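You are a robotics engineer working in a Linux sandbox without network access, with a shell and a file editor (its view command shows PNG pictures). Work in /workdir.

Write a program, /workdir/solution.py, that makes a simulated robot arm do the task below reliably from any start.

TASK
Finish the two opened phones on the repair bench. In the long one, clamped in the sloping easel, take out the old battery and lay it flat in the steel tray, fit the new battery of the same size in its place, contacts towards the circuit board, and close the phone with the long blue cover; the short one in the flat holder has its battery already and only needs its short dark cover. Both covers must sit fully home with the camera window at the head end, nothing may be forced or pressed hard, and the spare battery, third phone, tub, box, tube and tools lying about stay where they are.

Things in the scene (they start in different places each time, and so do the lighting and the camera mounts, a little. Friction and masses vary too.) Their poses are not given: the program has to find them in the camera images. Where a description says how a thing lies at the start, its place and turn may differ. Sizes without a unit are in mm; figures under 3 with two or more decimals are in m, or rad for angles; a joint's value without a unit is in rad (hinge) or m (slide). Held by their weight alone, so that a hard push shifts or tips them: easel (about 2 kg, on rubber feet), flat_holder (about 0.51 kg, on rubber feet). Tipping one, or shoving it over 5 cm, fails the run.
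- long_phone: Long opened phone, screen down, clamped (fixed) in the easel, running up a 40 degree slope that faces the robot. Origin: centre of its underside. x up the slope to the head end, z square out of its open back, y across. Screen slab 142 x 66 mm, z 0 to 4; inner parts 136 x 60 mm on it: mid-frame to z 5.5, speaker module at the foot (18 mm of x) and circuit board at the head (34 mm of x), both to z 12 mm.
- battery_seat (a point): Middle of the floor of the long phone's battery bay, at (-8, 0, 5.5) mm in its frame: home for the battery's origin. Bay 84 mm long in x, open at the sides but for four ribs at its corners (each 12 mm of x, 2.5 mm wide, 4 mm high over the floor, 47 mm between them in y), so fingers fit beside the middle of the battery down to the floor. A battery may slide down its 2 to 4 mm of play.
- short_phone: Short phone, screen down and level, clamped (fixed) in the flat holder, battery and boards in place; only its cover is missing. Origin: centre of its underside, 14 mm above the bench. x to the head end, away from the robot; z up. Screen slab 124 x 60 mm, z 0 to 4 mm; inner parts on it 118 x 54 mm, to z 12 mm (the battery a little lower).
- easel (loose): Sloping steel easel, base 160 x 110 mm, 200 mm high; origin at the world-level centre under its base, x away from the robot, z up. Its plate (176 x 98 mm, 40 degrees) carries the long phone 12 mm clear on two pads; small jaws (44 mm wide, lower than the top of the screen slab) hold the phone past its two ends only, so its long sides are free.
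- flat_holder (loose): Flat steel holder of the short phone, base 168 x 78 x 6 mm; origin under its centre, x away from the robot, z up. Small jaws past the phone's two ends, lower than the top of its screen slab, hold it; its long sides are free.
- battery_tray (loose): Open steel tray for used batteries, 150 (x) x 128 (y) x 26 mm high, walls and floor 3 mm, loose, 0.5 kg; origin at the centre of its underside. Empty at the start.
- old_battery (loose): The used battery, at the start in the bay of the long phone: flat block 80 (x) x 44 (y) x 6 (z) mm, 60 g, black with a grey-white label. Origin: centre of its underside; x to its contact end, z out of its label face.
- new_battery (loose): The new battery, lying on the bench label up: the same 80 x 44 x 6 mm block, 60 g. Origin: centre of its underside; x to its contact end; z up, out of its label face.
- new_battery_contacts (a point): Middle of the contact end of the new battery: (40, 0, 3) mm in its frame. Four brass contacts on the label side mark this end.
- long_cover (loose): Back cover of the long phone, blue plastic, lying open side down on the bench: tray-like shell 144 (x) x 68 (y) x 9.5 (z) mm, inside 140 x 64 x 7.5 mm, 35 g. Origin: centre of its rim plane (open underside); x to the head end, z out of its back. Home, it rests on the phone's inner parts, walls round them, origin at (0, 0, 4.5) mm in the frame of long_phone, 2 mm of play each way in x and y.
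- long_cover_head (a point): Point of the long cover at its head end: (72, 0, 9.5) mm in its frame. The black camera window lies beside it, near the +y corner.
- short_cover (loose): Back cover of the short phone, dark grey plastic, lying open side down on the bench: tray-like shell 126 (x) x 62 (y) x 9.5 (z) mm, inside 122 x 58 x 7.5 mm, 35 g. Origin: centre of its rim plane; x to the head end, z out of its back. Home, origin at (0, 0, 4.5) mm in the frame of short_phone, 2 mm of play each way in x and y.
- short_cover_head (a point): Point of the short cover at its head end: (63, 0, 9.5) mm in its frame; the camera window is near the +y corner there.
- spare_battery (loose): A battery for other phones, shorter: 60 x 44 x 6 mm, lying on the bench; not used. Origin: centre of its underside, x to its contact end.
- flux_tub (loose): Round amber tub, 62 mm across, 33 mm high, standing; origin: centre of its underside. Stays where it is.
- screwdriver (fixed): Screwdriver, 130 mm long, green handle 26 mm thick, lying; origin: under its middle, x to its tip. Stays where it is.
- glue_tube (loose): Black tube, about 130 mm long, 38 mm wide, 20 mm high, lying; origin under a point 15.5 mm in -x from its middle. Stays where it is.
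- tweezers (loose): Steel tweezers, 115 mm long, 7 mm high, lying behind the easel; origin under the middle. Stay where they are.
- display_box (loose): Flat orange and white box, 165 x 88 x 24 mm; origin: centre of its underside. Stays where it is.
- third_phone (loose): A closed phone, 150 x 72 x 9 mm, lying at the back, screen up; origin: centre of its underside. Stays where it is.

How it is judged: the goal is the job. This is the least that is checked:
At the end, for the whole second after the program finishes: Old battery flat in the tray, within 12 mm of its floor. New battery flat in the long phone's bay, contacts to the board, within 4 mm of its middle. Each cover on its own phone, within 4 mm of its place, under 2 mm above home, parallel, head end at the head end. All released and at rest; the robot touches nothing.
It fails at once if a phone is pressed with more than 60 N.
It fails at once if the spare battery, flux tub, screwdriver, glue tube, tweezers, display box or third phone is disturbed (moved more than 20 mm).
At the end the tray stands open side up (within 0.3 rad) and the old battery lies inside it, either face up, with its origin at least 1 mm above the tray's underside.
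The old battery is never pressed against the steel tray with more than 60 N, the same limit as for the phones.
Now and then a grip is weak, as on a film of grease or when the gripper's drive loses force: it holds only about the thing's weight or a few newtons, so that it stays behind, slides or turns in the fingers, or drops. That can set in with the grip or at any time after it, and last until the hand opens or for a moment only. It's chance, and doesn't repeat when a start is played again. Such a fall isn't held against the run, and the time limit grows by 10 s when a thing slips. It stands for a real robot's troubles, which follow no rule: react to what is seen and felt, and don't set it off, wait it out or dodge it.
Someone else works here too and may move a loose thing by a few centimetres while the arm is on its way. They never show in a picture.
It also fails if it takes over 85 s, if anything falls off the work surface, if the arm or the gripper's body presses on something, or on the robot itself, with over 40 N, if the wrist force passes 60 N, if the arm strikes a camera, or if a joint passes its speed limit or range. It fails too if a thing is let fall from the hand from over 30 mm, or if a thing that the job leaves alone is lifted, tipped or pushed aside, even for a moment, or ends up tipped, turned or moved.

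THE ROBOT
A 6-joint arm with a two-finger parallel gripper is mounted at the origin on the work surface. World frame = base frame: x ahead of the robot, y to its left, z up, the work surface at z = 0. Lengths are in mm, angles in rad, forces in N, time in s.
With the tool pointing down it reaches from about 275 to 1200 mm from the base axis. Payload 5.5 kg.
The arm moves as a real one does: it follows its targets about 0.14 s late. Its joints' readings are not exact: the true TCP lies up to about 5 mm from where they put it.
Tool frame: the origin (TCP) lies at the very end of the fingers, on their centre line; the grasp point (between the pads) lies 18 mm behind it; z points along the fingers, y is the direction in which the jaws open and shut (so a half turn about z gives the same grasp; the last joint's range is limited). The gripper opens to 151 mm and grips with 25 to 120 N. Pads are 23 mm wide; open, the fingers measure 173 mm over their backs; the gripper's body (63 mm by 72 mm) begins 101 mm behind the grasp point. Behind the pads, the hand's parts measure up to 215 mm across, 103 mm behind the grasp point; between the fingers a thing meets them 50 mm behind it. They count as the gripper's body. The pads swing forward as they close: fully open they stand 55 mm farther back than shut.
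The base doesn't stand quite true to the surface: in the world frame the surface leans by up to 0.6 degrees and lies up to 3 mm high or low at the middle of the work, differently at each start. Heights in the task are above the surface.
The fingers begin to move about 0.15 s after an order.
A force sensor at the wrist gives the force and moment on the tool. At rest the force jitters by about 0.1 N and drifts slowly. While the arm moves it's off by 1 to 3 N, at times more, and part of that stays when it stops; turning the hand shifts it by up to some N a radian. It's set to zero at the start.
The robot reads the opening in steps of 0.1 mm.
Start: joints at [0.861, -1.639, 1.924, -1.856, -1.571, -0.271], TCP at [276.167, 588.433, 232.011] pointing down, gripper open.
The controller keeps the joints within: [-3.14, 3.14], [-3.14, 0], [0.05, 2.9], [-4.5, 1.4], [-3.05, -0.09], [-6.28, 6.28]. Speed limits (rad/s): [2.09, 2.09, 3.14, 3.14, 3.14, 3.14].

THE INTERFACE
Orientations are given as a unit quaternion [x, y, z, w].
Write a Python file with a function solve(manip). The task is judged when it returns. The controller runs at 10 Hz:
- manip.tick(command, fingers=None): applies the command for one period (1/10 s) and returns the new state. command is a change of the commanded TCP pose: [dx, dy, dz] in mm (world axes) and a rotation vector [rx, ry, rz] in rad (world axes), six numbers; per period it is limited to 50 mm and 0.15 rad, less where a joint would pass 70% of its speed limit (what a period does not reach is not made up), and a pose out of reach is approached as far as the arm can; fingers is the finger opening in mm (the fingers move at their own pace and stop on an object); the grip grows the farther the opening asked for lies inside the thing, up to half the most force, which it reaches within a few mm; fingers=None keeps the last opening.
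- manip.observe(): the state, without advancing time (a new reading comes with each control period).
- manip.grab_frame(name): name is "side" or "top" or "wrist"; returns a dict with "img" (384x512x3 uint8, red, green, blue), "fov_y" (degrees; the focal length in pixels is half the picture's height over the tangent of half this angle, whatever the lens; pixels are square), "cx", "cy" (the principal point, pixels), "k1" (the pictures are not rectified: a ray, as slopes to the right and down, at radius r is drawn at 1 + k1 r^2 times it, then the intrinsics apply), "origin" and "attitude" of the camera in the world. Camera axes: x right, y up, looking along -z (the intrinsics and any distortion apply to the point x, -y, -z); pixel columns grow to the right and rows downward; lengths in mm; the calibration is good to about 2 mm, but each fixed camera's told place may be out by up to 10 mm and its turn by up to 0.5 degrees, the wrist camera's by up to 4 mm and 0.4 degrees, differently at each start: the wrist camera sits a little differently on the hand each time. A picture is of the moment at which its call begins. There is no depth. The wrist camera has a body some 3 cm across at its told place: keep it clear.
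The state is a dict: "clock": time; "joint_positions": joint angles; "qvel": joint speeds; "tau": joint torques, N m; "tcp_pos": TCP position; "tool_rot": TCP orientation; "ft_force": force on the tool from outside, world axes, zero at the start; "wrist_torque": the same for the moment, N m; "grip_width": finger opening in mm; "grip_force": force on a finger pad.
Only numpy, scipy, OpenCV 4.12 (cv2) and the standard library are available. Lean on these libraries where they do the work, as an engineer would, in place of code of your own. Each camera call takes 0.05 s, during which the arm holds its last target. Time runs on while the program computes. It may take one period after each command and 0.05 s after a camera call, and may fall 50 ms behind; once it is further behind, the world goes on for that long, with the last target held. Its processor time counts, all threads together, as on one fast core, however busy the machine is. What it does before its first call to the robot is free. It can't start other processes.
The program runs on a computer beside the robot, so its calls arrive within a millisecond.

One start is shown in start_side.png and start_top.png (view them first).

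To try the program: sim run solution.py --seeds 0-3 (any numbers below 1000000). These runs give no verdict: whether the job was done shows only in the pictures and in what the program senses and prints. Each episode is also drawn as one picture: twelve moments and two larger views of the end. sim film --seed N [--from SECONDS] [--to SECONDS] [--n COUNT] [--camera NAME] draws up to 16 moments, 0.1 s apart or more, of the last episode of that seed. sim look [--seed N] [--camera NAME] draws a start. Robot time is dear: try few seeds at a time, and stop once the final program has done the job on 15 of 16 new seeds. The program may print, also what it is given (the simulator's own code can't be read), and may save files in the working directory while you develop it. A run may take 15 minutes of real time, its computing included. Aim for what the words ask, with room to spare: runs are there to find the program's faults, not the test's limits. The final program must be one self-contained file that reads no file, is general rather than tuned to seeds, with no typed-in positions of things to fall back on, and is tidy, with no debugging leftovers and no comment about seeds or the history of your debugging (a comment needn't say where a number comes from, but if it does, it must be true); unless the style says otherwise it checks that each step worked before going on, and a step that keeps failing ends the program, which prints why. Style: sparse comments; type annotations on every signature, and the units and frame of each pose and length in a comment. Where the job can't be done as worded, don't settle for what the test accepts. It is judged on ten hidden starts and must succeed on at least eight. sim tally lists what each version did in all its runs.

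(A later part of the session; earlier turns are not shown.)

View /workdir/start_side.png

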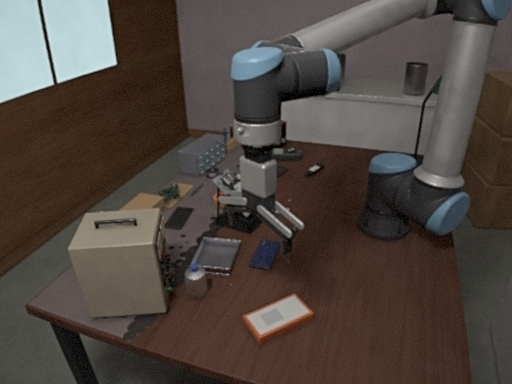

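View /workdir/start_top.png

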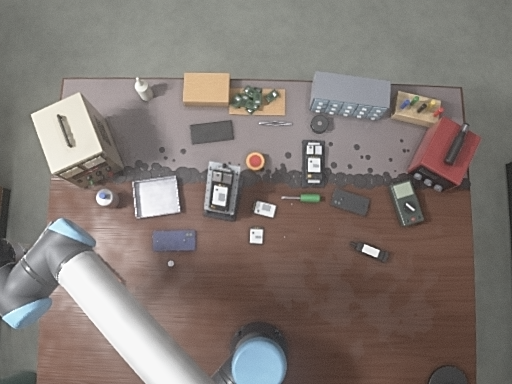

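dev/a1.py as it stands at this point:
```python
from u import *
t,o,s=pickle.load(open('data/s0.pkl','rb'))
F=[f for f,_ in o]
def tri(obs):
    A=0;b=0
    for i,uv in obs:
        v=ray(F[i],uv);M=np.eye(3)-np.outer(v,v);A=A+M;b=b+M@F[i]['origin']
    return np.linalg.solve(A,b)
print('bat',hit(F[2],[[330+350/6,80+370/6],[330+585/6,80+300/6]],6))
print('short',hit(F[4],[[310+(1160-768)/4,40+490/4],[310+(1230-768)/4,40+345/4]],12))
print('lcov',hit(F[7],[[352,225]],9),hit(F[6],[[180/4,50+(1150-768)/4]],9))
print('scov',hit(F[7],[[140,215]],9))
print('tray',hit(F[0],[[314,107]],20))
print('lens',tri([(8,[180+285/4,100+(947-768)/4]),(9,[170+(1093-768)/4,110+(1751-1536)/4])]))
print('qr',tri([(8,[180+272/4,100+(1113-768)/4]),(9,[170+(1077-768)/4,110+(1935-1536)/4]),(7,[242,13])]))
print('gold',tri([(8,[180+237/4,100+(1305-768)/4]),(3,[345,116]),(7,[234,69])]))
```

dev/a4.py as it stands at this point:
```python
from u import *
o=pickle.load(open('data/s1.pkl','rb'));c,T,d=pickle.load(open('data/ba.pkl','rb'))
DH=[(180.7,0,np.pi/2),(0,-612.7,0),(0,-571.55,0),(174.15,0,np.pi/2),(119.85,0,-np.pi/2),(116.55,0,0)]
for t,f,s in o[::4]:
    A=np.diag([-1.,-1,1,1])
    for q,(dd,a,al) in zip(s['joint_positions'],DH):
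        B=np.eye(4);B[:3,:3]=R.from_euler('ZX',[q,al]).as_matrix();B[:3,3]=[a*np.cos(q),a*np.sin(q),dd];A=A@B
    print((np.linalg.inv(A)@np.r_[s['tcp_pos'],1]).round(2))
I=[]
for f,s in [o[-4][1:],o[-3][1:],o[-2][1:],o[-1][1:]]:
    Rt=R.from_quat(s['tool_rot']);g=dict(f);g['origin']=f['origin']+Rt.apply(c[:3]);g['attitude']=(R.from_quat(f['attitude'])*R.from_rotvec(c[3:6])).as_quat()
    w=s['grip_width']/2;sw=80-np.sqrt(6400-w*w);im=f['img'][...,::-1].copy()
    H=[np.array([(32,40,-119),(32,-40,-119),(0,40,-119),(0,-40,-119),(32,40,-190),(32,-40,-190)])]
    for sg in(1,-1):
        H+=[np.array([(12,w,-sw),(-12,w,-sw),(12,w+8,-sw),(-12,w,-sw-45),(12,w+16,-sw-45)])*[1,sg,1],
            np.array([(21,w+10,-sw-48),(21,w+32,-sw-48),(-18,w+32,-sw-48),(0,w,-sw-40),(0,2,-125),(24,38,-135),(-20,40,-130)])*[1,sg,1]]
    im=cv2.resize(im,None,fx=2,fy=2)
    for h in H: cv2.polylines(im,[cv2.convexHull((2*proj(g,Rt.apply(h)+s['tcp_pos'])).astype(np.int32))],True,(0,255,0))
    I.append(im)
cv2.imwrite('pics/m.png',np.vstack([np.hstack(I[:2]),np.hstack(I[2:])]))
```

```bash
cd /workdir; cat > solution.py <<'E'
"""Change the long phone's battery and close both phones.

The top camera finds things roughly, the wrist camera fits edge models to them, touch sets heights.
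Lengths are in mm, angles in rad, forces in N. A Pose is a 4 x 4 matrix; it maps a thing's own
frame (as in the task) to the world frame unless a comment names another frame.
"""
from dataclasses import dataclass, field
from typing import Any, Iterator, Optional, Sequence

import cv2
import numpy as np
from scipy.optimize import least_squares
from scipy.spatial import ConvexHull
from scipy.spatial.transform import Rotation, Slerp

cv2.setNumThreads(1)

Array = np.ndarray
Pose = np.ndarray


class Setback(Exception):
    """A step went wrong in a way that another try may mend."""


class Failure(Exception):
    """The job cannot be finished."""


# ---------------------------------------------------------------- geometry

def shift(x: float = 0.0, y: float = 0.0, z: float = 0.0) -> Pose:
    pose = np.eye(4)
    pose[:3, 3] = x, y, z
    return pose


def turn(x: float = 0.0, y: float = 0.0, z: float = 0.0) -> Pose:
    """Rotation by a rotation vector, rad."""
    pose = np.eye(4)
    pose[:3, :3] = cv2.Rodrigues(np.array([x, y, z], float))[0]
    return pose


def from_quat(origin: Array, quat: Array) -> Pose:
    return shift(*origin) @ turn(*Rotation.from_quat(quat).as_rotvec())


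def apply(pose: Pose, points: Array) -> Array:
    return points @ pose[:3, :3].T + pose[:3, 3]


def between(frame: Pose, pose: Pose) -> Pose:
    """`pose` expressed in `frame`."""
    return np.linalg.inv(frame) @ pose


def twist(start: Pose, end: Pose) -> Array:
    """Translation (mm) and rotation vector (rad) from start to end, world axes."""
    spin = Rotation.from_matrix(end[:3, :3] @ start[:3, :3].T).as_rotvec()
    return np.r_[end[:3, 3] - start[:3, 3], spin]


def distance(a: Pose, b: Pose) -> float:
    return float(np.linalg.norm(a[:3, 3] - b[:3, 3]))


def heading(pose: Pose) -> float:
    return float(np.arctan2(pose[1, 0], pose[0, 0]))


def wrap(angle: float) -> float:
    return (angle + np.pi) % (2 * np.pi) - np.pi


def level(pose: Pose, z: Optional[float] = None) -> Pose:
    """The level pose of the same place and heading, at world height z if given."""
    return shift(*pose[:2, 3], pose[2, 3] if z is None else z) @ turn(z=heading(pose))


FLIP = turn(x=np.pi)  # tool axes in the frame of a thing gripped from above, camera at its +x end


# ---------------------------------------------------------------- models
# An edge is a row of a point (mm, model frame), a unit normal and a kind. A MARK gets darker
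# along its normal; an OUTLINE leaves the thing's own colour; a RIM is any change of colour.
MARK, OUTLINE, RIM = 0, 1, 2


def box_edges(x: Sequence[float], y: Sequence[float], z: float, kind: int = MARK,
              dark: bool = False, pitch: float = 3.5) -> Array:
    rows = []
    for axis, (across, along) in enumerate(((x, y), (y, x))):
        count = max(1, round((along[1] - along[0] - 3) / pitch))
        for side, at in zip((-1, 1), across):
            for t in np.linspace(along[0] + 1, along[1] - 1, 2 * count + 1)[1::2]:
                row = np.array([t, t, z, 0, 0, 0, kind])
                row[axis], row[3 + axis] = at, -side if dark else side
                rows.append(row)
    return np.array(rows)


def disc_edges(x: float, y: float, z: float, radius: float, dark: bool = False,
               count: int = 10) -> Array:
    angle = np.arange(count) * 2 * np.pi / count
    out = np.c_[np.cos(angle), np.sin(angle), np.zeros(count)]
    return np.c_[out * radius + (x, y, z), -out if dark else out, np.full(count, MARK)]


def label_edges(half: float, x: float = 0.0, z: float = 6.0) -> Array:
    """Label, text block, code square and contacts of a battery of length 2 * half."""
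    edges = np.vstack([
        box_edges((3.5 - half, half - 9.6), (-21, 21), z),
        box_edges((19 - half, half - 31), (-17.2, 4.8), z, dark=True),
        box_edges((half - 26.4, half - 17.4), (7.4, 16.4), z, dark=True),
        box_edges((half - 7, half - 3), (-11, 11), z, pitch=5)])
    edges[:, 0] += x
    return edges


def cover_edges(length: float, width: float) -> Array:
    x, y = length / 2, width / 2
    lenses = [disc_edges(x - back, y - 15, 9.5, 4.5, count=14) for back in (13.6, 25.6)]
    return np.vstack([box_edges((-x, x), (-y, y), 9.5, OUTLINE), *lenses])


def phone_edges(x: float, y: float) -> Array:
    """Shields, camera and brass plate on inner parts of half length x and half width y."""
    return np.vstack([
        box_edges((x - 31.7, x - 0.3), (2.5, y - 0.55), 11.7, pitch=2.5),
        box_edges((x - 31.7, x - 0.3), (0.55 - y, -2.5), 11.7, pitch=2.5),
        disc_edges(x - 8, y / 2, 12.3, 4.3, dark=True),
        box_edges((4.5 - x, 13.5 - x), (y - 20, y - 7.8), 12)])


@dataclass(frozen=True, eq=False)
class Model:
    name: str
    edges: Array
    size: tuple[float, float, float]  # mm, model frame; the last is the height of the face seen
    rest: float = 0.0  # mm, origin above the bench
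    lean: Pose = field(default_factory=shift)  # model frame in its level frame
    yaw_range: float = np.pi  # rad, either side of world x
    warmth: Optional[float] = None  # (red - blue) / (red + green + blue) of a plain face
    enough: float = 0.55  # least fit score that counts as seen

    def corners(self) -> Array:
        x, y, z = self.size
        return np.array([(i * x / 2, j * y / 2, k * z)
                         for i in (-1, 1) for j in (-1, 1) for k in (0, 1)])


SLOPE = np.radians(40)
PLATE_HOLES = [disc_edges(x, y, -12, 1.8, dark=True, count=4)
               for x in range(-70, 71, 28) for y in (-43, 43)]
HOLDER_JAWS = [box_edges(x, (-20, 20), 3, pitch=7) for x in ((-71.6, -62.2), (62.2, 71.6))]

BATTERY = Model("battery", label_edges(40), (80, 44, 6), enough=0.65)
LONG_COVER = Model("long cover", cover_edges(144, 68), (144, 68, 9.5), warmth=-0.13)
SHORT_COVER = Model("short cover", cover_edges(126, 62), (126, 62, 9.5), warmth=0.0)
LONG_PHONE = Model("long phone", np.vstack([phone_edges(68, 30), *PLATE_HOLES]), (142, 66, 12),
                   rest=136, lean=turn(y=-SLOPE), yaw_range=0.6)
SHORT_PHONE = Model("short phone", np.vstack([phone_edges(59, 27), label_edges(31, -8, 10.8),
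                                              *HOLDER_JAWS]), (124, 60, 12), rest=14, yaw_range=0.6)
TRAY = Model("tray", box_edges((-74, 74), (-63, 63), 26, RIM), (150, 128, 26),
             yaw_range=np.pi / 2, warmth=-0.01, enough=0.3)

BATTERY_SEAT = shift(-8, 0, 5.5)  # long phone's frame
COVER_SEAT = shift(0, 0, 4.5)  # either phone's frame
TRAY_FLOOR = shift(0, 0, 3)  # tray's frame


# ---------------------------------------------------------------- vision
# Spread of a fitted pose about its guess: x, y, z (mm) and turns about them (rad), model frame.
RESTING = np.array([15, 15, 8, 0.005, 0.005, 0.2])
ASKEW = np.array([15, 15, 15, 0.2, 0.2, 0.2])
GRIPPED = np.array([8, 4, 4, 0.004, 0.004, 0.02])
SLIPPED = np.array([15, 1, 8, 0.03, 0.3, 0.01])


@dataclass
class Fit:
    pose: Pose
    score: float  # 0 to 1, share of the edges in sight that were found in place


class View:
    """One picture with its camera model and a mask of what is in sight."""

    def __init__(self, frame: dict[str, Any], correction: Pose) -> None:
        self.image = cv2.GaussianBlur(frame["img"].astype(np.float32), (0, 0), 0.6)
        self.camera = correction @ from_quat(frame["origin"], frame["attitude"]) @ FLIP
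        self.focal = len(self.image) / 2 / np.tan(np.radians(frame["fov_y"]) / 2)  # pixels
        self.centre = np.array([frame["cx"], frame["cy"]])
        self.k1 = frame["k1"]
        self.open = np.zeros(self.image.shape[:2], np.uint8)
        self.open[3:-3, 3:-3] = 1

    def project(self, points: Array) -> Array:
        """World points (mm) to pixels."""
        local = (points - self.camera[:3, 3]) @ self.camera[:3, :3]
        ray = local[..., :2] / np.maximum(local[..., 2:], 1.0)
        radius2 = np.minimum((ray * ray).sum(-1, keepdims=True), 1.5)
        return self.centre + self.focal * ray * (1 + self.k1 * radius2)

    def hide(self, points: Array) -> None:
        """Mask what lies behind the hull of some world points (mm)."""
        hull = cv2.convexHull(np.round(self.project(points)).astype(np.int32))
        cv2.fillConvexPoly(self.open, hull, 0)
        cv2.polylines(self.open, [hull], True, 0, 5)

    def sample(self, pixels: Array) -> tuple[Array, Array]:
        """Colours and in-sight flags at a 2-D array of pixels."""
        pixels = pixels.astype(np.float32)
        return (cv2.remap(self.image, pixels, None, cv2.INTER_CUBIC),
                cv2.remap(self.open, pixels, None, cv2.INTER_NEAREST) > 0)

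    def find_edges(self, model: Model, pose: Pose, reach: float) -> tuple[Array, ...]:
        """Per model edge: nearest picture edge and normal (pixels), found flag, in-sight flag."""
        points, normals, kind = model.edges[:, :3], model.edges[:, 3:6], model.edges[:, 6:]
        pixel = self.project(apply(pose, points))
        along = self.project(apply(pose, points + np.cross((0, 0, 1), normals))) - pixel
        along /= np.linalg.norm(along, axis=1, keepdims=True) + 1e-9
        across = along[:, ::-1] * (-1, 1)
        steps = np.arange(-reach - 1.5, reach + 1.6, 0.5)
        line = pixel[:, None] + steps[:, None] * across[:, None]
        colour = np.mean([self.sample(line + k * along[:, None])[0] for k in (-1, 0, 1)], axis=0)
        change = colour[:, 2:] - colour[:, :-2]
        foreign = np.linalg.norm(colour - colour[:, :2].mean(1, keepdims=True), axis=2)
        slope = np.select([kind == MARK, kind == OUTLINE],
                          [-change.mean(2), (foreign[:, 2:] - foreign[:, :-2]) / np.sqrt(3)],
                          np.linalg.norm(change, axis=2) / np.sqrt(3))
        left, mid, right = slope[:, :-2], slope[:, 1:-1], slope[:, 2:]
        steps = steps[2:-2]
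        peak = np.where((mid >= left) & (mid >= right) & (mid > 4), mid, 0)
        best = np.arange(len(pixel)), np.argmax(
            np.sqrt(peak) * np.exp(-0.5 * (steps / reach) ** 2), axis=1)
        bend = np.minimum(left[best] - 2 * mid[best] + right[best], -1e-6)
        offset = steps[best[1]] + np.clip(0.25 * (left[best] - right[best]) / bend, -0.5, 0.5)
        seen = self.sample(pixel[None])[1][0]
        return pixel + offset[:, None] * across, across, seen & (peak[best] > 0), seen

    def fit(self, model: Model, guess: Pose, spread: Array,
            reaches: Sequence[float] = (5, 3, 2, 1.5)) -> Fit:
        """Refine a pose on the picture's edges, searching `reaches` pixels from the model's."""
        def posed(v: Array) -> Pose:
            return guess @ shift(*v[:3] * spread[:3]) @ turn(*v[3:6] * spread[3:])

        def miss(v: Array) -> Array:
            pixel = self.project(apply(posed(v), model.edges[:, :3]))
            bloom = 0.16 + 0.1 * v[6]  # pixels by which bright faces look too large
            return (((pixel - edge) * across).sum(1) + bloom)[found]

        def cost(v: Array) -> Array:
            error = miss(v) / (0.2 * reach)
            return np.r_[np.sign(error) * np.sqrt(np.log1p(error * error)), v]

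        v = np.zeros(7)
        for reach in reaches:
            edge, across, found, seen = self.find_edges(model, posed(v), reach)
            if found.sum() < 20:
                return Fit(guess, 0.0)
            v = least_squares(cost, v, method="lm", max_nfev=40, ftol=1e-3).x
        hits = np.exp(-0.5 * (miss(v) / 0.6) ** 2).sum()
        return Fit(posed(v), float(hits / max(seen.sum(), 0.3 * len(seen))))

    def search(self, model: Model, plane: Pose, reach: Sequence[float], yaws: Array,
               cell: float, count: int) -> list[Pose]:
        """Best places for a model within `reach` (mm in x, y) of the origin of a plane."""
        face = plane @ shift(z=model.size[2])
        margin = int(np.hypot(*model.size[:2]) / 2 / cell) + 12
        nx, ny = (int(r / cell) for r in reach)
        x, y = np.meshgrid(*(np.arange(-n - margin, n + margin + 1) * cell for n in (nx, ny)))
        colour, seen = self.sample(self.project(apply(face, np.dstack([x, y, 0 * x]))))
        maps = feature_maps(colour, seen, model.warmth)
        eye = between(face, self.camera)[:3, 3]
        best = np.full((2 * ny + 1, 2 * nx + 1), -np.inf, np.float32)
        best_yaw = np.zeros(best.shape)
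        for yaw in yaws:
            kernels = feature_kernels(model, yaw, eye, cell, margin)
            score = sum(cv2.matchTemplate(m, k, cv2.TM_CCORR)
                        for m, k in zip(maps, kernels) if k.any())
            best_yaw[score > best] = yaw
            best = np.maximum(best, score)
        poses = []
        for _ in range(count):
            col, row = cv2.minMaxLoc(best)[3]
            poses.append(plane @ shift((col - nx) * cell, (row - ny) * cell)
                         @ turn(z=best_yaw[row, col]) @ model.lean)
            cv2.circle(best, (col, row), int(25 / cell), -1.0, -1)
        return poses


def warmth_of(colour: Array) -> Array:
    return (colour[..., 0] - colour[..., 2]) / (colour.sum(-1) + 15)


def feature_maps(colour: Array, seen: Array, warmth: Optional[float]) -> list[Array]:
    """Signed edges (2 maps), unsigned edges (2) and likeness of colour, of a rectified picture."""
    gx, gy = (cv2.Sobel(colour, cv2.CV_32F, *d, scale=1 / 8) for d in ((1, 0), (0, 1)))
    fall = -(gx + 1j * gy).mean(2)
    fall /= np.abs(fall) + 15
    line = ((gx + 1j * gy) ** 2).mean(2)
    line /= np.abs(line) + 30
    tint = np.exp(-((warmth_of(colour) - (warmth or 0.0)) / 0.07) ** 2)
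    seen = cv2.erode(seen.astype(np.float32), None)
    return [cv2.GaussianBlur(m.astype(np.float32) * seen, (0, 0), 0.7)
            for m in (fall.real, fall.imag, line.real, line.imag, tint)]


def feature_kernels(model: Model, yaw: float, eye: Array, cell: float, margin: int) -> Array:
    """What feature_maps should show of a model seen from `eye` (mm, frame of the plane)."""
    pose = shift(z=-model.size[2]) @ turn(z=yaw) @ model.lean
    kernels = np.zeros((5, 2 * margin + 1, 2 * margin + 1), np.float32)

    def paint(layer: int, points: Array, weight: Array) -> None:
        ray = apply(pose, points) - eye
        col, row = ((eye - ray * eye[2] / ray[:, 2:])[:, :2] / cell + margin).T
        cells = np.clip(np.round([row, col]).astype(int), 0, 2 * margin)
        np.add.at(kernels[layer], tuple(cells), weight)

    normal = (model.edges[:, 3] + 1j * model.edges[:, 4]) * np.exp(1j * yaw)
    mark = model.edges[:, 6] == MARK
    for layer, weight in enumerate((normal.real * mark, normal.imag * mark,
                                    (normal ** 2).real * ~mark, (normal ** 2).imag * ~mark)):
        paint(layer, model.edges[:, :3], weight)
    if model.warmth is not None:
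        paint(4, model.edges[~mark, :3] * (0.85, 0.75, 1), np.array(0.5))
    return kernels


def survey(top: View, model: Model) -> list[Pose]:
    """Likely poses, best first, over the part of the bench that the arm reaches."""
    yaws = np.arange(-model.yaw_range, model.yaw_range, np.pi / 24)
    found = top.search(model, shift(580, 0, model.rest), (330, 600), yaws, cell=3.3, count=6)
    flat = np.array([6, 6, 0.5, 0.001, 0.001, 0.1])
    return [top.fit(model, pose, flat, (1.5,)).pose for pose in found]


def locate(view: View, model: Model, guess: Pose, reach: float = 70.0) -> Optional[Pose]:
    """Pose of a thing that rests as `guess` does, within `reach` mm of it."""
    plane = guess @ np.linalg.inv(model.lean)
    fit = view.fit(model, guess, RESTING)
    if fit.score < 0.5 + model.enough / 2:
        yaws = np.arange(-model.yaw_range, model.yaw_range, np.pi / 20)
        for pose in view.search(model, plane, (reach, reach), yaws, cell=2.5, count=2):
            fit = max(fit, view.fit(model, pose, RESTING, (7, 5, 3, 2, 1.5)), key=lambda f: f.score)
    return fit.pose if fit.score >= model.enough else None


# ---------------------------------------------------------------- arm
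# UR10e Denavit-Hartenberg rows: d, a (mm), alpha (rad).
LINKS = [shift(a, 0, d) @ turn(x=alpha) for d, a, alpha in (
    (180.7, 0, np.pi / 2), (0, -612.7, 0), (0, -571.55, 0),
    (174.15, 0, np.pi / 2), (119.85, 0, -np.pi / 2), (116.55, 0, 0))]
JOINT_STEP = 0.06 * np.array([2.09, 2.09, 3.14, 3.14, 3.14, 3.14])  # rad a period
CRUISE = 60.0  # mm, least world height of the TCP on its way across the bench
TOUCH_STEP = 0.45  # mm a period
TOUCH_FORCE = 2.5


def swing(opening: float) -> float:
    """How far the fingertips stand behind the TCP at an opening, mm."""
    return float(80 - np.sqrt(80 ** 2 - (opening / 2) ** 2))


def hand_hulls(opening: float) -> list[Array]:
    """Corners of the hand's convex parts, mm, tool frame."""
    y, z = opening / 2, -swing(opening)
    pad = [(12, y, z), (-12, y, z), (12, y + 8, z), (-12, y, z - 45), (12, y + 16, z - 45)]
    link = [(20, y + 10, z - 48), (20, y + 39, z - 48), (-18, y + 39, z - 48), (0, y, z - 40),
            (0, 5, -125), (20, 42, -135), (-20, 42, -130)]
    body = [(x, side, h) for x, h in ((13, -119), (-13, -119), (20, -190)) for side in (-40, 40)]
    return [np.array(body, float)] + [np.array(part) * (1, side, 1)
                                      for part in (pad, link) for side in (-1, 1)]


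def jacobian(joints: Array, tcp: Array) -> Array:
    frame, columns = turn(z=np.pi), []
    for angle, link in zip(joints, LINKS):
        columns.append(frame[:3, 2:].T.tolist() + [tcp - frame[:3, 3]])
        frame = frame @ turn(z=angle) @ link
    axes, arms = np.swapaxes(columns, 0, 1)
    return np.c_[np.cross(axes, arms), axes].T


class Arm:
    def __init__(self, manip: Any) -> None:
        self.manip = manip
        self.state = manip.observe()
        self.target = self.tool  # commanded TCP pose
        self.load: Optional[Model] = None
        self.hold = shift()  # the load's pose in the tool frame
        self.mount = shift()  # correction to the wrist camera's told pose, tool frame
        self.easel: Optional[Pose] = None  # level frame at the long phone's origin

    @property
    def tool(self) -> Pose:
        return from_quat(self.state["tcp_pos"], self.state["tool_rot"])

    def step(self, target: Pose, opening: Optional[float] = None) -> None:
        self.state = self.manip.tick(twist(self.target, target).tolist(), opening)
        self.target = target
        if self.load is not None and self.state["grip_width"] < self.load.size[1] - 5:
            name, self.load = self.load.name, None
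            raise Setback(f"the {name} fell from the fingers")

    def settle(self, tolerance: float = 0.5) -> None:
        """Wait until the TCP is within `tolerance` mm of its target."""
        for _ in range(10):
            error = twist(self.tool, self.target)
            if np.linalg.norm(error[:3]) + 200 * np.linalg.norm(error[3:]) < tolerance:
                return
            self.step(self.target)
        goal, self.target = self.target, self.tool
        if distance(goal, self.target) > 20:
            raise Setback("the arm did not reach its target")
        for _ in range(5):
            self.step(goal)

    def follow(self, path: list[Pose], speed: float, opening: Optional[float] = None) -> None:
        """Run along closely spaced poses at up to `speed` mm a period."""
        joints, times = np.array(self.state["joint_positions"]), [0.0]
        for a, b in zip(path, path[1:]):
            move = twist(a, b)
            change = np.linalg.solve(jacobian(joints, a[:3, 3]), move)
            joints += change
            times.append(times[-1] + max(
                np.linalg.norm(move[:3]) / speed, abs(move[2]) / 25,
                np.linalg.norm(move[3:]) / 0.145, *np.abs(change) / JOINT_STEP, 1e-6))
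        pace = np.convolve(np.ones(int(np.ceil(times[-1]))), np.ones(3 if times[-1] > 3 else 2))
        clock = np.minimum(np.cumsum(pace) / pace.sum() * times[-1], times[-1])
        poses = np.array(path)
        attitudes = Slerp(times, Rotation.from_matrix(poses[:, :3, :3]))(clock).as_quat()
        for t, quat in zip(clock, attitudes):
            self.step(from_quat([np.interp(t, times, p) for p in poses[:, :3, 3].T], quat), opening)

    def line(self, goal: Pose, count: int) -> list[Pose]:
        """Straight path to a TCP pose, turning the way that keeps the last joint in range."""
        start, part = self.target, np.linspace(0, 1, count)
        yaw = wrap(heading(goal) - heading(start))
        base = np.arctan2(goal[1, 3], goal[0, 3]) - np.arctan2(start[1, 3], start[0, 3])
        if abs(self.state["joint_positions"][5] + base - yaw) > 5.2:
            yaw -= np.sign(yaw) * 2 * np.pi
        tilt = twist(start, turn(z=-yaw) @ goal)[3:]
        return [shift(*(1 - s) * start[:3, 3] + s * goal[:3, 3]) @ turn(z=s * yaw)
                @ turn(*s * tilt) @ shift(*-start[:3, 3]) @ start for s in part]

    def move(self, goal: Pose, speed: float = 15.0, opening: Optional[float] = None) -> None:
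        self.follow(self.line(goal, 5), speed, opening)

    def headroom(self, tool: Pose) -> float:
        """How far (mm) a TCP pose must be raised for hand, camera and load to clear the easel."""
        if self.easel is None:
            return 0.0
        points = [*hand_hulls(85), np.array([(100, y, -210) for y in (-30, 5)])]
        if self.load is not None:
            points.append(apply(self.hold, self.load.corners()))
        x, y, z = apply(between(self.easel, tool), np.vstack(points)).T
        over = (np.abs(x) < 100) & (np.abs(y) < 78)
        roof = np.tan(SLOPE) * np.clip(x, -70, 70) + 32
        return float(np.max((roof - z)[over], initial=0.0))

    def travel(self, goal: Pose, opening: Optional[float] = None) -> None:
        """Go to a TCP pose, arching over the things on the bench and the easel."""
        path = self.line(goal, 25)
        part = np.linspace(0, 1, len(path))
        height = np.array([pose[2, 3] for pose in path])
        floor = CRUISE if distance(self.target, goal) > 90 else -np.inf
        need = np.maximum(height + [self.headroom(pose) for pose in path], floor)
        hull = ConvexHull(np.c_[np.r_[part, 0, 1], np.r_[need, -100, -100]])
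        ridge = np.sort(hull.vertices[hull.vertices < len(path)])
        lift = np.interp(part, part[ridge], need[ridge]) - height
        arch = [shift(z=z) @ pose for z, pose in zip(lift, path)]
        self.follow([path[0], *arch, path[-1]], 45.0, opening)

    def touch(self, direction: Array, depth: float) -> Optional[Pose]:
        """Creep up to `depth` mm along a world direction; the TCP pose at contact, if any."""
        self.settle(0.4)
        calm = np.array(self.state["ft_force"])
        for _ in range(int(depth / TOUCH_STEP) + 2):
            self.step(shift(*direction * TOUCH_STEP) @ self.target)
            force = self.state["ft_force"] - calm
            if -force @ direction > TOUCH_FORCE or np.linalg.norm(force) > 3 * TOUCH_FORCE:
                contact = self.tool
                self.step(shift(*-1.2 * direction) @ contact)
                return contact
            calm += 0.15 * force
        return None

    def set_fingers(self, opening: float) -> float:
        """Open or close, and wait for the fingers to stop; the opening reached, mm."""
        for count in range(15):
            before = self.state["grip_width"]
            self.step(self.target, opening)
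            width = self.state["grip_width"]
            if abs(width - opening) < 1 or (count > 1 and abs(width - before) < 0.3):
                break
        return float(self.state["grip_width"])

    def look(self) -> View:
        self.settle()
        self.state = self.manip.observe()
        tool = self.tool
        view = View(self.manip.grab_frame("wrist"), tool @ self.mount @ np.linalg.inv(tool))
        for hull in hand_hulls(self.state["grip_width"]):
            view.hide(apply(tool, hull))
        return view


# ---------------------------------------------------------------- the job
TIP_GAP = 0.8  # mm, fingertips above the underside of a gripped part


@dataclass(eq=False)
class Thing:
    name: str
    model: Model
    pose: Pose  # last known


class Job:
    def __init__(self, manip: Any) -> None:
        self.arm = Arm(manip)
        self.park = self.arm.tool
        self.felt_height = self.felt_centre = False  # which parts of arm.mount are known
        self.things: list[Thing] = []
        top = View(manip.grab_frame("top"), shift())
        self.long_phone = self.add(top, "long phone", LONG_PHONE)
        self.arm.easel = level(self.long_phone.pose)
        self.short_phone = self.add(top, "short phone", SHORT_PHONE)
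        self.tray = self.add(top, "tray", TRAY)
        self.long_cover = self.add(top, "long cover", LONG_COVER)
        self.short_cover = self.add(top, "short cover", SHORT_COVER)
        self.new_battery = self.add(top, "new battery", BATTERY)
        self.old_battery = Thing("old battery", BATTERY, self.long_phone.pose @ BATTERY_SEAT)
        self.things.append(self.old_battery)

    def vacant(self, top: View, model: Model, others: list[Thing]) -> list[Pose]:
        """Poses from the top camera that do not coincide with another thing in its picture."""
        taken = [top.project(thing.pose[:3, 3]) for thing in others]
        return [pose for pose in survey(top, model)
                if all(np.linalg.norm(top.project(pose[:3, 3]) - p) > 15 for p in taken)]

    def add(self, top: View, name: str, model: Model) -> Thing:
        poses = self.vacant(top, model, self.things)
        if not poses:
            raise Failure(f"the top camera does not show the {name}")
        self.things.append(Thing(name, model, poses[0]))
        return self.things[-1]

    def run(self) -> None:
        self.transfer(self.short_cover, self.short_phone, COVER_SEAT)
        self.find(self.long_phone)
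        self.old_battery.pose = self.long_phone.pose @ BATTERY_SEAT
        self.transfer(self.old_battery, self.tray, TRAY_FLOOR)
        self.transfer(self.new_battery, self.long_phone, BATTERY_SEAT)
        self.transfer(self.long_cover, self.long_phone, COVER_SEAT)

    def transfer(self, part: Thing, base: Thing, seat: Pose) -> None:
        """Bring a part to a seat (in the frame of `base`) and see that it lies there."""
        reason = ""
        for _ in range(5):
            try:
                if self.arm.load is None:
                    self.find(part)
                    if self.seated(part, base, seat):
                        return
                    self.pick(part)
                self.place(part, base, seat)
                if self.observe(part) and self.seated(part, base, seat):
                    return
                raise Setback("it is not seen lying in its place")
            except Setback as setback:
                reason = str(setback)
                print(f"{self.arm.state['clock']:.1f} s, {part.name}: {reason}")
                if self.arm.load is None and self.arm.state["grip_width"] < 30:
                    part.pose = level(self.arm.tool, 0.0)
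        raise Failure(f"gave up on the {part.name}: {reason}")

    def seated(self, part: Thing, base: Thing, seat: Pose) -> bool:
        local = between(base.pose @ seat, part.pose)
        rise = apply(local, part.model.corners()[::2])[:, 2].max()
        if base is self.tray:
            return bool(np.abs(local[:2, 3]).max() < 50 and rise < 12)
        return bool(np.hypot(*local[:2, 3]) < 4 and abs(heading(local)) < 0.1 and rise < 3.5)

    def observe(self, thing: Thing, view: Optional[View] = None, reach: float = 70.0) -> bool:
        """Update a thing's pose from the wrist camera, if it is in sight."""
        view = view or self.arm.look()
        model, guess = thing.model, thing.pose
        if model.rest or guess[2, 2] > 0.999:
            guess = level(guess) @ model.lean
        pose = locate(view, model, guess, reach)
        if pose is None:
            return False
        if any(other is not thing and other.model is model and distance(other.pose, pose) < 30
               for other in self.things):
            return False
        if model.yaw_range == np.pi:
            flat, askew = (view.fit(model, pose, s, (3, 2, 1.5)) for s in (RESTING, ASKEW))
            pose = askew.pose if askew.score > flat.score + 0.04 else flat.pose
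        thing.pose = pose
        if thing is self.long_phone:
            self.arm.easel = level(pose)
        return True

    def guesses(self, thing: Thing) -> Iterator[Pose]:
        """Where to look for a thing: where it was, then where the top camera suggests."""
        yield thing.pose
        arm = self.arm
        arm.travel(shift(z=max(0.0, self.park[2, 3] - arm.target[2, 3])) @ arm.target)
        arm.travel(self.park)
        arm.settle(5.0)
        top = View(arm.manip.grab_frame("top"), shift())
        yield from self.vacant(top, thing.model, [t for t in self.things if t is not thing])[:3]

    def find(self, thing: Thing) -> None:
        """Get the whole of a thing into the wrist camera's picture and update its pose."""
        arm = self.arm
        for guess in self.guesses(thing):
            thing.pose = guess
            goal = guess @ shift(-45, 0, 70) @ FLIP
            opening = BATTERY.size[1] + 10 if thing.model.rest else thing.model.size[1] + 16
            arm.travel(shift(z=arm.headroom(goal)) @ goal, None if arm.load else opening)
            if self.observe(thing):
                return
        raise Failure(f"the {thing.name} cannot be found")

    def free_grasp(self, view: View, part: Thing, opening: float) -> float:
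        """The x (mm, part frame) at which the fingers have most bare bench beside the part."""
        offsets = np.array([0, -8, 8, -16, 16]) * part.model.size[0] / 80
        x, y = np.meshgrid(np.arange(-15, 15.1, 1.5), np.arange(-1, 13, 1.5) + opening / 2)
        x, y = np.vstack([x, x]), np.vstack([y, -y])
        clutter = []
        for offset in offsets:
            points = apply(part.pose, np.dstack([x + offset, y, 0 * x + 5]))
            colour, seen = view.sample(view.project(points))
            wood = np.abs(warmth_of(colour) - 0.16) < 0.11
            clutter.append(np.mean(seen & ~wood) + 0.001 * abs(offset))
        return float(offsets[np.argmin(clutter)])

    def pick(self, part: Thing) -> None:
        arm, model = self.arm, part.model
        width = model.size[1]
        sloping = part.pose[2, 2] < 0.9
        opening = width + (10 if self.felt_centre else 16) + (0 if model is BATTERY else 2)
        offset = 0.0 if sloping else self.free_grasp(arm.look(), part, opening)
        grasp = shift(offset, 0, -swing(opening)) @ FLIP  # fingertips level with the underside
        for _ in range(4):
            before = part.pose
            arm.travel(part.pose @ shift(z=30) @ grasp, opening)
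            if not self.observe(part):
                raise Setback("it is no longer where it was seen")
            change = between(before, part.pose)
            if np.hypot(*change[:2, 3]) < 10 and abs(heading(change)) < 0.15:
                break
            raise Setback("it has been moved")

        down = -part.pose[:3, 2]
        margin = 3.0 if self.felt_height else 7.5
        arm.move(part.pose @ shift(z=margin) @ grasp)
        contact = arm.touch(down, 2 * margin)
        if contact is None:
            contact = part.pose @ grasp
        elif not self.felt_height:
            arm.mount = shift(z=between(part.pose @ grasp, contact)[2, 3]) @ arm.mount
            self.felt_height = True
        arm.step(contact @ shift(z=swing(width) - swing(opening) - TIP_GAP))
        reached = arm.set_fingers(width - 12)
        if abs(reached - width) > 3:
            arm.set_fingers(opening)
            arm.move(shift(*-30 * down) @ arm.target)
            raise Setback(f"the fingers closed to {reached:.1f} mm")

        arm.load, arm.hold = model, shift(-offset, 0, TIP_GAP - swing(width)) @ FLIP
        arm.move(shift(*-25 * down) @ arm.target, 10.0)
        self.check_hold(part, arm.look())

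    def check_hold(self, part: Thing, view: View) -> None:
        """Measure how the part sits in the fingers and mask it in the view."""
        arm, model = self.arm, part.model
        guess = arm.tool @ arm.hold
        fit = view.fit(model, guess, GRIPPED, (7, 5, 3, 2, 1.5))
        loose = view.fit(model, fit.pose, SLIPPED)
        if max(fit.score, loose.score) < 0.75:
            for x in (-24, -12, 0, 12, 24):
                for pitch in (-0.3, 0.0, 0.3):
                    trial = view.fit(model, guess @ shift(x) @ turn(y=pitch), SLIPPED, (7, 4, 2, 1.5))
                    loose = max(loose, trial, key=lambda f: f.score)
        if loose.score > fit.score + 0.04:
            fit = loose
        if fit.score < model.enough:
            raise Setback("it is not seen in the fingers")
        arm.hold = between(arm.tool, fit.pose)
        view.hide(apply(fit.pose, model.corners()))
        if not self.felt_centre:
            # The fingers centre and align the part, so what is left is the camera's error.
            centring = turn(z=-heading(arm.hold)) @ shift(y=-arm.hold[1, 3])
            arm.mount, arm.hold = centring @ arm.mount, centring @ arm.hold
            self.felt_centre = True

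    def place(self, part: Thing, base: Thing, seat: Pose) -> None:
        arm, model = self.arm, part.model
        in_tray = base is self.tray
        stand_off = shift(-70, 0, 75) if in_tray else shift(-60 if model is not BATTERY else -30, 0, 32)

        def tool_at(offset: Pose) -> Pose:
            """TCP pose that puts the part at `offset` from its seat."""
            home = base.pose @ seat
            if in_tray:
                home = shift(*home[:3, 3])
            return home @ offset @ np.linalg.inv(arm.hold)

        for _ in range(4):
            before = base.pose
            arm.travel(tool_at(stand_off))
            view = arm.look()
            self.check_hold(part, view)
            if not self.observe(base, view):
                self.find(base)
            elif distance(before, base.pose) < 15:
                break
        else:
            raise Setback(f"the {base.name} does not stay in place")

        down = -base.pose[:3, 2]
        entry = 9.0 if model is BATTERY else 10.0
        if in_tray:
            arm.move(tool_at(shift(z=45)), 25.0)
        else:
            arm.move(tool_at(shift(z=entry + 4)), 25.0)
        arm.move(tool_at(shift(z=entry)))
        contact = arm.touch(down, entry + (10 if in_tray else 3))
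        rise = float((tool_at(shift())[:3, 3] - (arm.tool if contact is None else contact)[:3, 3]) @ down)
        if not in_tray and rise > (2.8 if model is BATTERY else 4.5):
            arm.move(shift(*-20 * down) @ arm.target)
            raise Setback(f"it stopped {rise:.1f} mm above its seat")
        if contact is not None:
            arm.step(shift(*-0.3 * down) @ contact)
        part.pose = tool_at(shift()) @ arm.hold
        arm.load = None
        arm.set_fingers(model.size[1] + (10 if model is BATTERY else 16))
        arm.move(part.pose @ shift(-15 if not in_tray else 0, 0, 40) @ FLIP)


def solve(manip: Any) -> None:
    try:
        Job(manip).run()
        print("done: battery changed and both phones closed")
    except (Failure, Setback) as reason:
        print(f"stopped: {reason}")
E
cat > dev/tops.py <<'E'
import sys,time,glob;sys.path[:0]=['.','dev']
import pickle,cv2,numpy as np,solution as S
top,_,_=pickle.load(open('data/s0.pkl','rb'))
I=[]
for fn in sys.argv[1:]:
    f=dict(top);f['img']=cv2.imread(fn)[...,::-1].copy()
    class M:
        def observe(s): return dict(tcp_pos=[0,0,0],tool_rot=[1,0,0,0])
        def grab_frame(s,n): return f
    t=time.process_time();J=S.Job(M());print(fn,round(time.process_time()-t,2),[(th.pose[:2,3].round().tolist(),round(S.heading(th.pose),2)) for th in J.things[:6]])
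    v=S.View(f,S.shift());im=cv2.resize(f['img'][...,::-1],None,fx=2,fy=2,interpolation=cv2.INTER_CUBIC)
    for th,c in zip(J.things[:6],[(0,255,0),(255,255,0),(0,255,255),(255,0,255),(0,0,255),(255,0,0)]):
        P=th.model.corners()[[1,3,7,5]];q=(2*v.project(S.apply(th.pose,P))+.5).round().astype(np.int32);cv2.polylines(im,[q],True,c);cv2.circle(im,tuple(q[2].tolist()),3,c,-1)
    I.append(im[180:600,200:860])
while len(I)%3:I.append(I[0]*0)
cv2.imwrite('pics/m.png',np.vstack([np.hstack(I[k:k+3]) for k in range(0,len(I),3)]))
E
for s in 6 7 8 9 10 11 12 13; do sim look --seed $s --camera top; done >/dev/null
python3 dev/tops.py start_top.png pics/look_{1,2,3,4,5,6,9,10,11,12,13,14,15,16}.png
```

View /workdir/pics/m.png

```text
start_top.png 1.16 [([410.0, -3.0], -0.14), ([629.0, -183.0], -0.04), ([513.0, 356.0], -1.44), ([365.0, 298.0], -1.56), ([534.0, 143.0], 2.95), ([531.0, -496.0], 1.85)]
pics/look_1.png 1.13 [([688.0, -18.0], -0.18), ([508.0, -327.0], -0.19), ([629.0, 348.0], -0.8), ([385.0, -209.0], -1.82), ([513.0, -505.0], -2.88), ([519.0, 57.0], -1.23)]
pics/look_2.png 1.08 [([640.0, 39.0], 0.17), ([500.0, 381.0], 0.03), ([630.0, -285.0], -0.43), ([341.0, 299.0], -1.06), ([520.0, -499.0], -2.91), ([518.0, 164.0], 0.93)]
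pics/look_3.png 1.11 [([590.0, 40.0], -0.2), ([581.0, -355.0], -0.15), ([624.0, 315.0], -1.2), ([393.0, -286.0], -1.5), ([500.0, -494.0], 0.25), ([432.0, 125.0], 0.44)]
pics/look_4.png 1.16 [([475.0, 461.0], -0.09), ([558.0, -371.0], -0.02), ([553.0, 318.0], -0.51), ([529.0, 119.0], 1.67), ([750.0, -11.0], -3.1), ([504.0, -95.0], -0.04)]
pics/look_5.png 1.12 [([687.0, 75.0], -0.17), ([515.0, 364.0], -0.05), ([555.0, -331.0], -0.04), ([497.0, 118.0], -2.14), ([493.0, -518.0], -2.89), ([532.0, -70.0], 2.47)]
pics/look_6.png 1.14 [([699.0, 21.0], -0.09), ([621.0, -349.0], -0.08), ([600.0, 238.0], 1.05), ([433.0, -225.0], 1.89), ([466.0, 327.0], -1.08), ([500.0, -13.0], -3.06)]
pics/look_9.png 1.1 [([648.0, 3.0], -0.07), ([589.0, -282.0], 0.12), ([554.0, 303.0], 0.16), ([400.0, -290.0], 2.15), ([497.0, -503.0], -2.9), ([527.0, 95.0], -1.97)]
pics/look_10.png 1.13 [([678.0, 54.0], -0.13), ([589.0, 219.0], -0.13), ([599.0, -314.0], 0.64), ([416.0, -319.0], 1.84), ([495.0, -532.0], 0.25), ([483.0, -5.0], 2.31)]
pics/look_11.png 1.09 [([657.0, 32.0], 0.05), ([550.0, -360.0], -0.13), ([615.0, 259.0], 1.06), ([382.0, -205.0], 0.21), ([495.0, -493.0], -2.92), ([437.0, 58.0], 1.86)]
pics/look_12.png 1.12 [([626.0, 15.0], 0.11), ([614.0, -371.0], -0.15), ([497.0, 338.0], 1.0), ([379.0, 211.0], -0.43), ([737.0, 215.0], -1.54), ([465.0, -56.0], 0.41)]
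pics/look_13.png 1.12 [([686.0, -49.0], -0.18), ([578.0, 336.0], -0.1), ([540.0, -309.0], -1.34), ([381.0, -283.0], -1.65), ([517.0, -496.0], 0.3), ([545.0, -37.0], 1.59)]
pics/look_14.png 1.14 [([435.0, 467.0], -0.2), ([495.0, 362.0], -0.01), ([623.0, -371.0], 0.86), ([411.0, 234.0], -0.78), ([614.0, 31.0], 3.04), ([442.0, -59.0], 0.77)]
pics/look_15.png 1.14 [([678.0, 72.0], -0.15), ([582.0, 208.0], 0.0), ([636.0, -294.0], -0.22), ([407.0, 312.0], -1.87), ([744.0, 236.0], -1.7), ([484.0, 32.0], -0.13)]
pics/look_16.png 1.1 [([536.0, 8.0], -0.08), ([679.0, 241.0], 0.14), ([649.0, -268.0], -1.55), ([496.0, 238.0], -2.17), ([523.0, -509.0], -2.94), ([450.0, -93.0], -0.43)]
```

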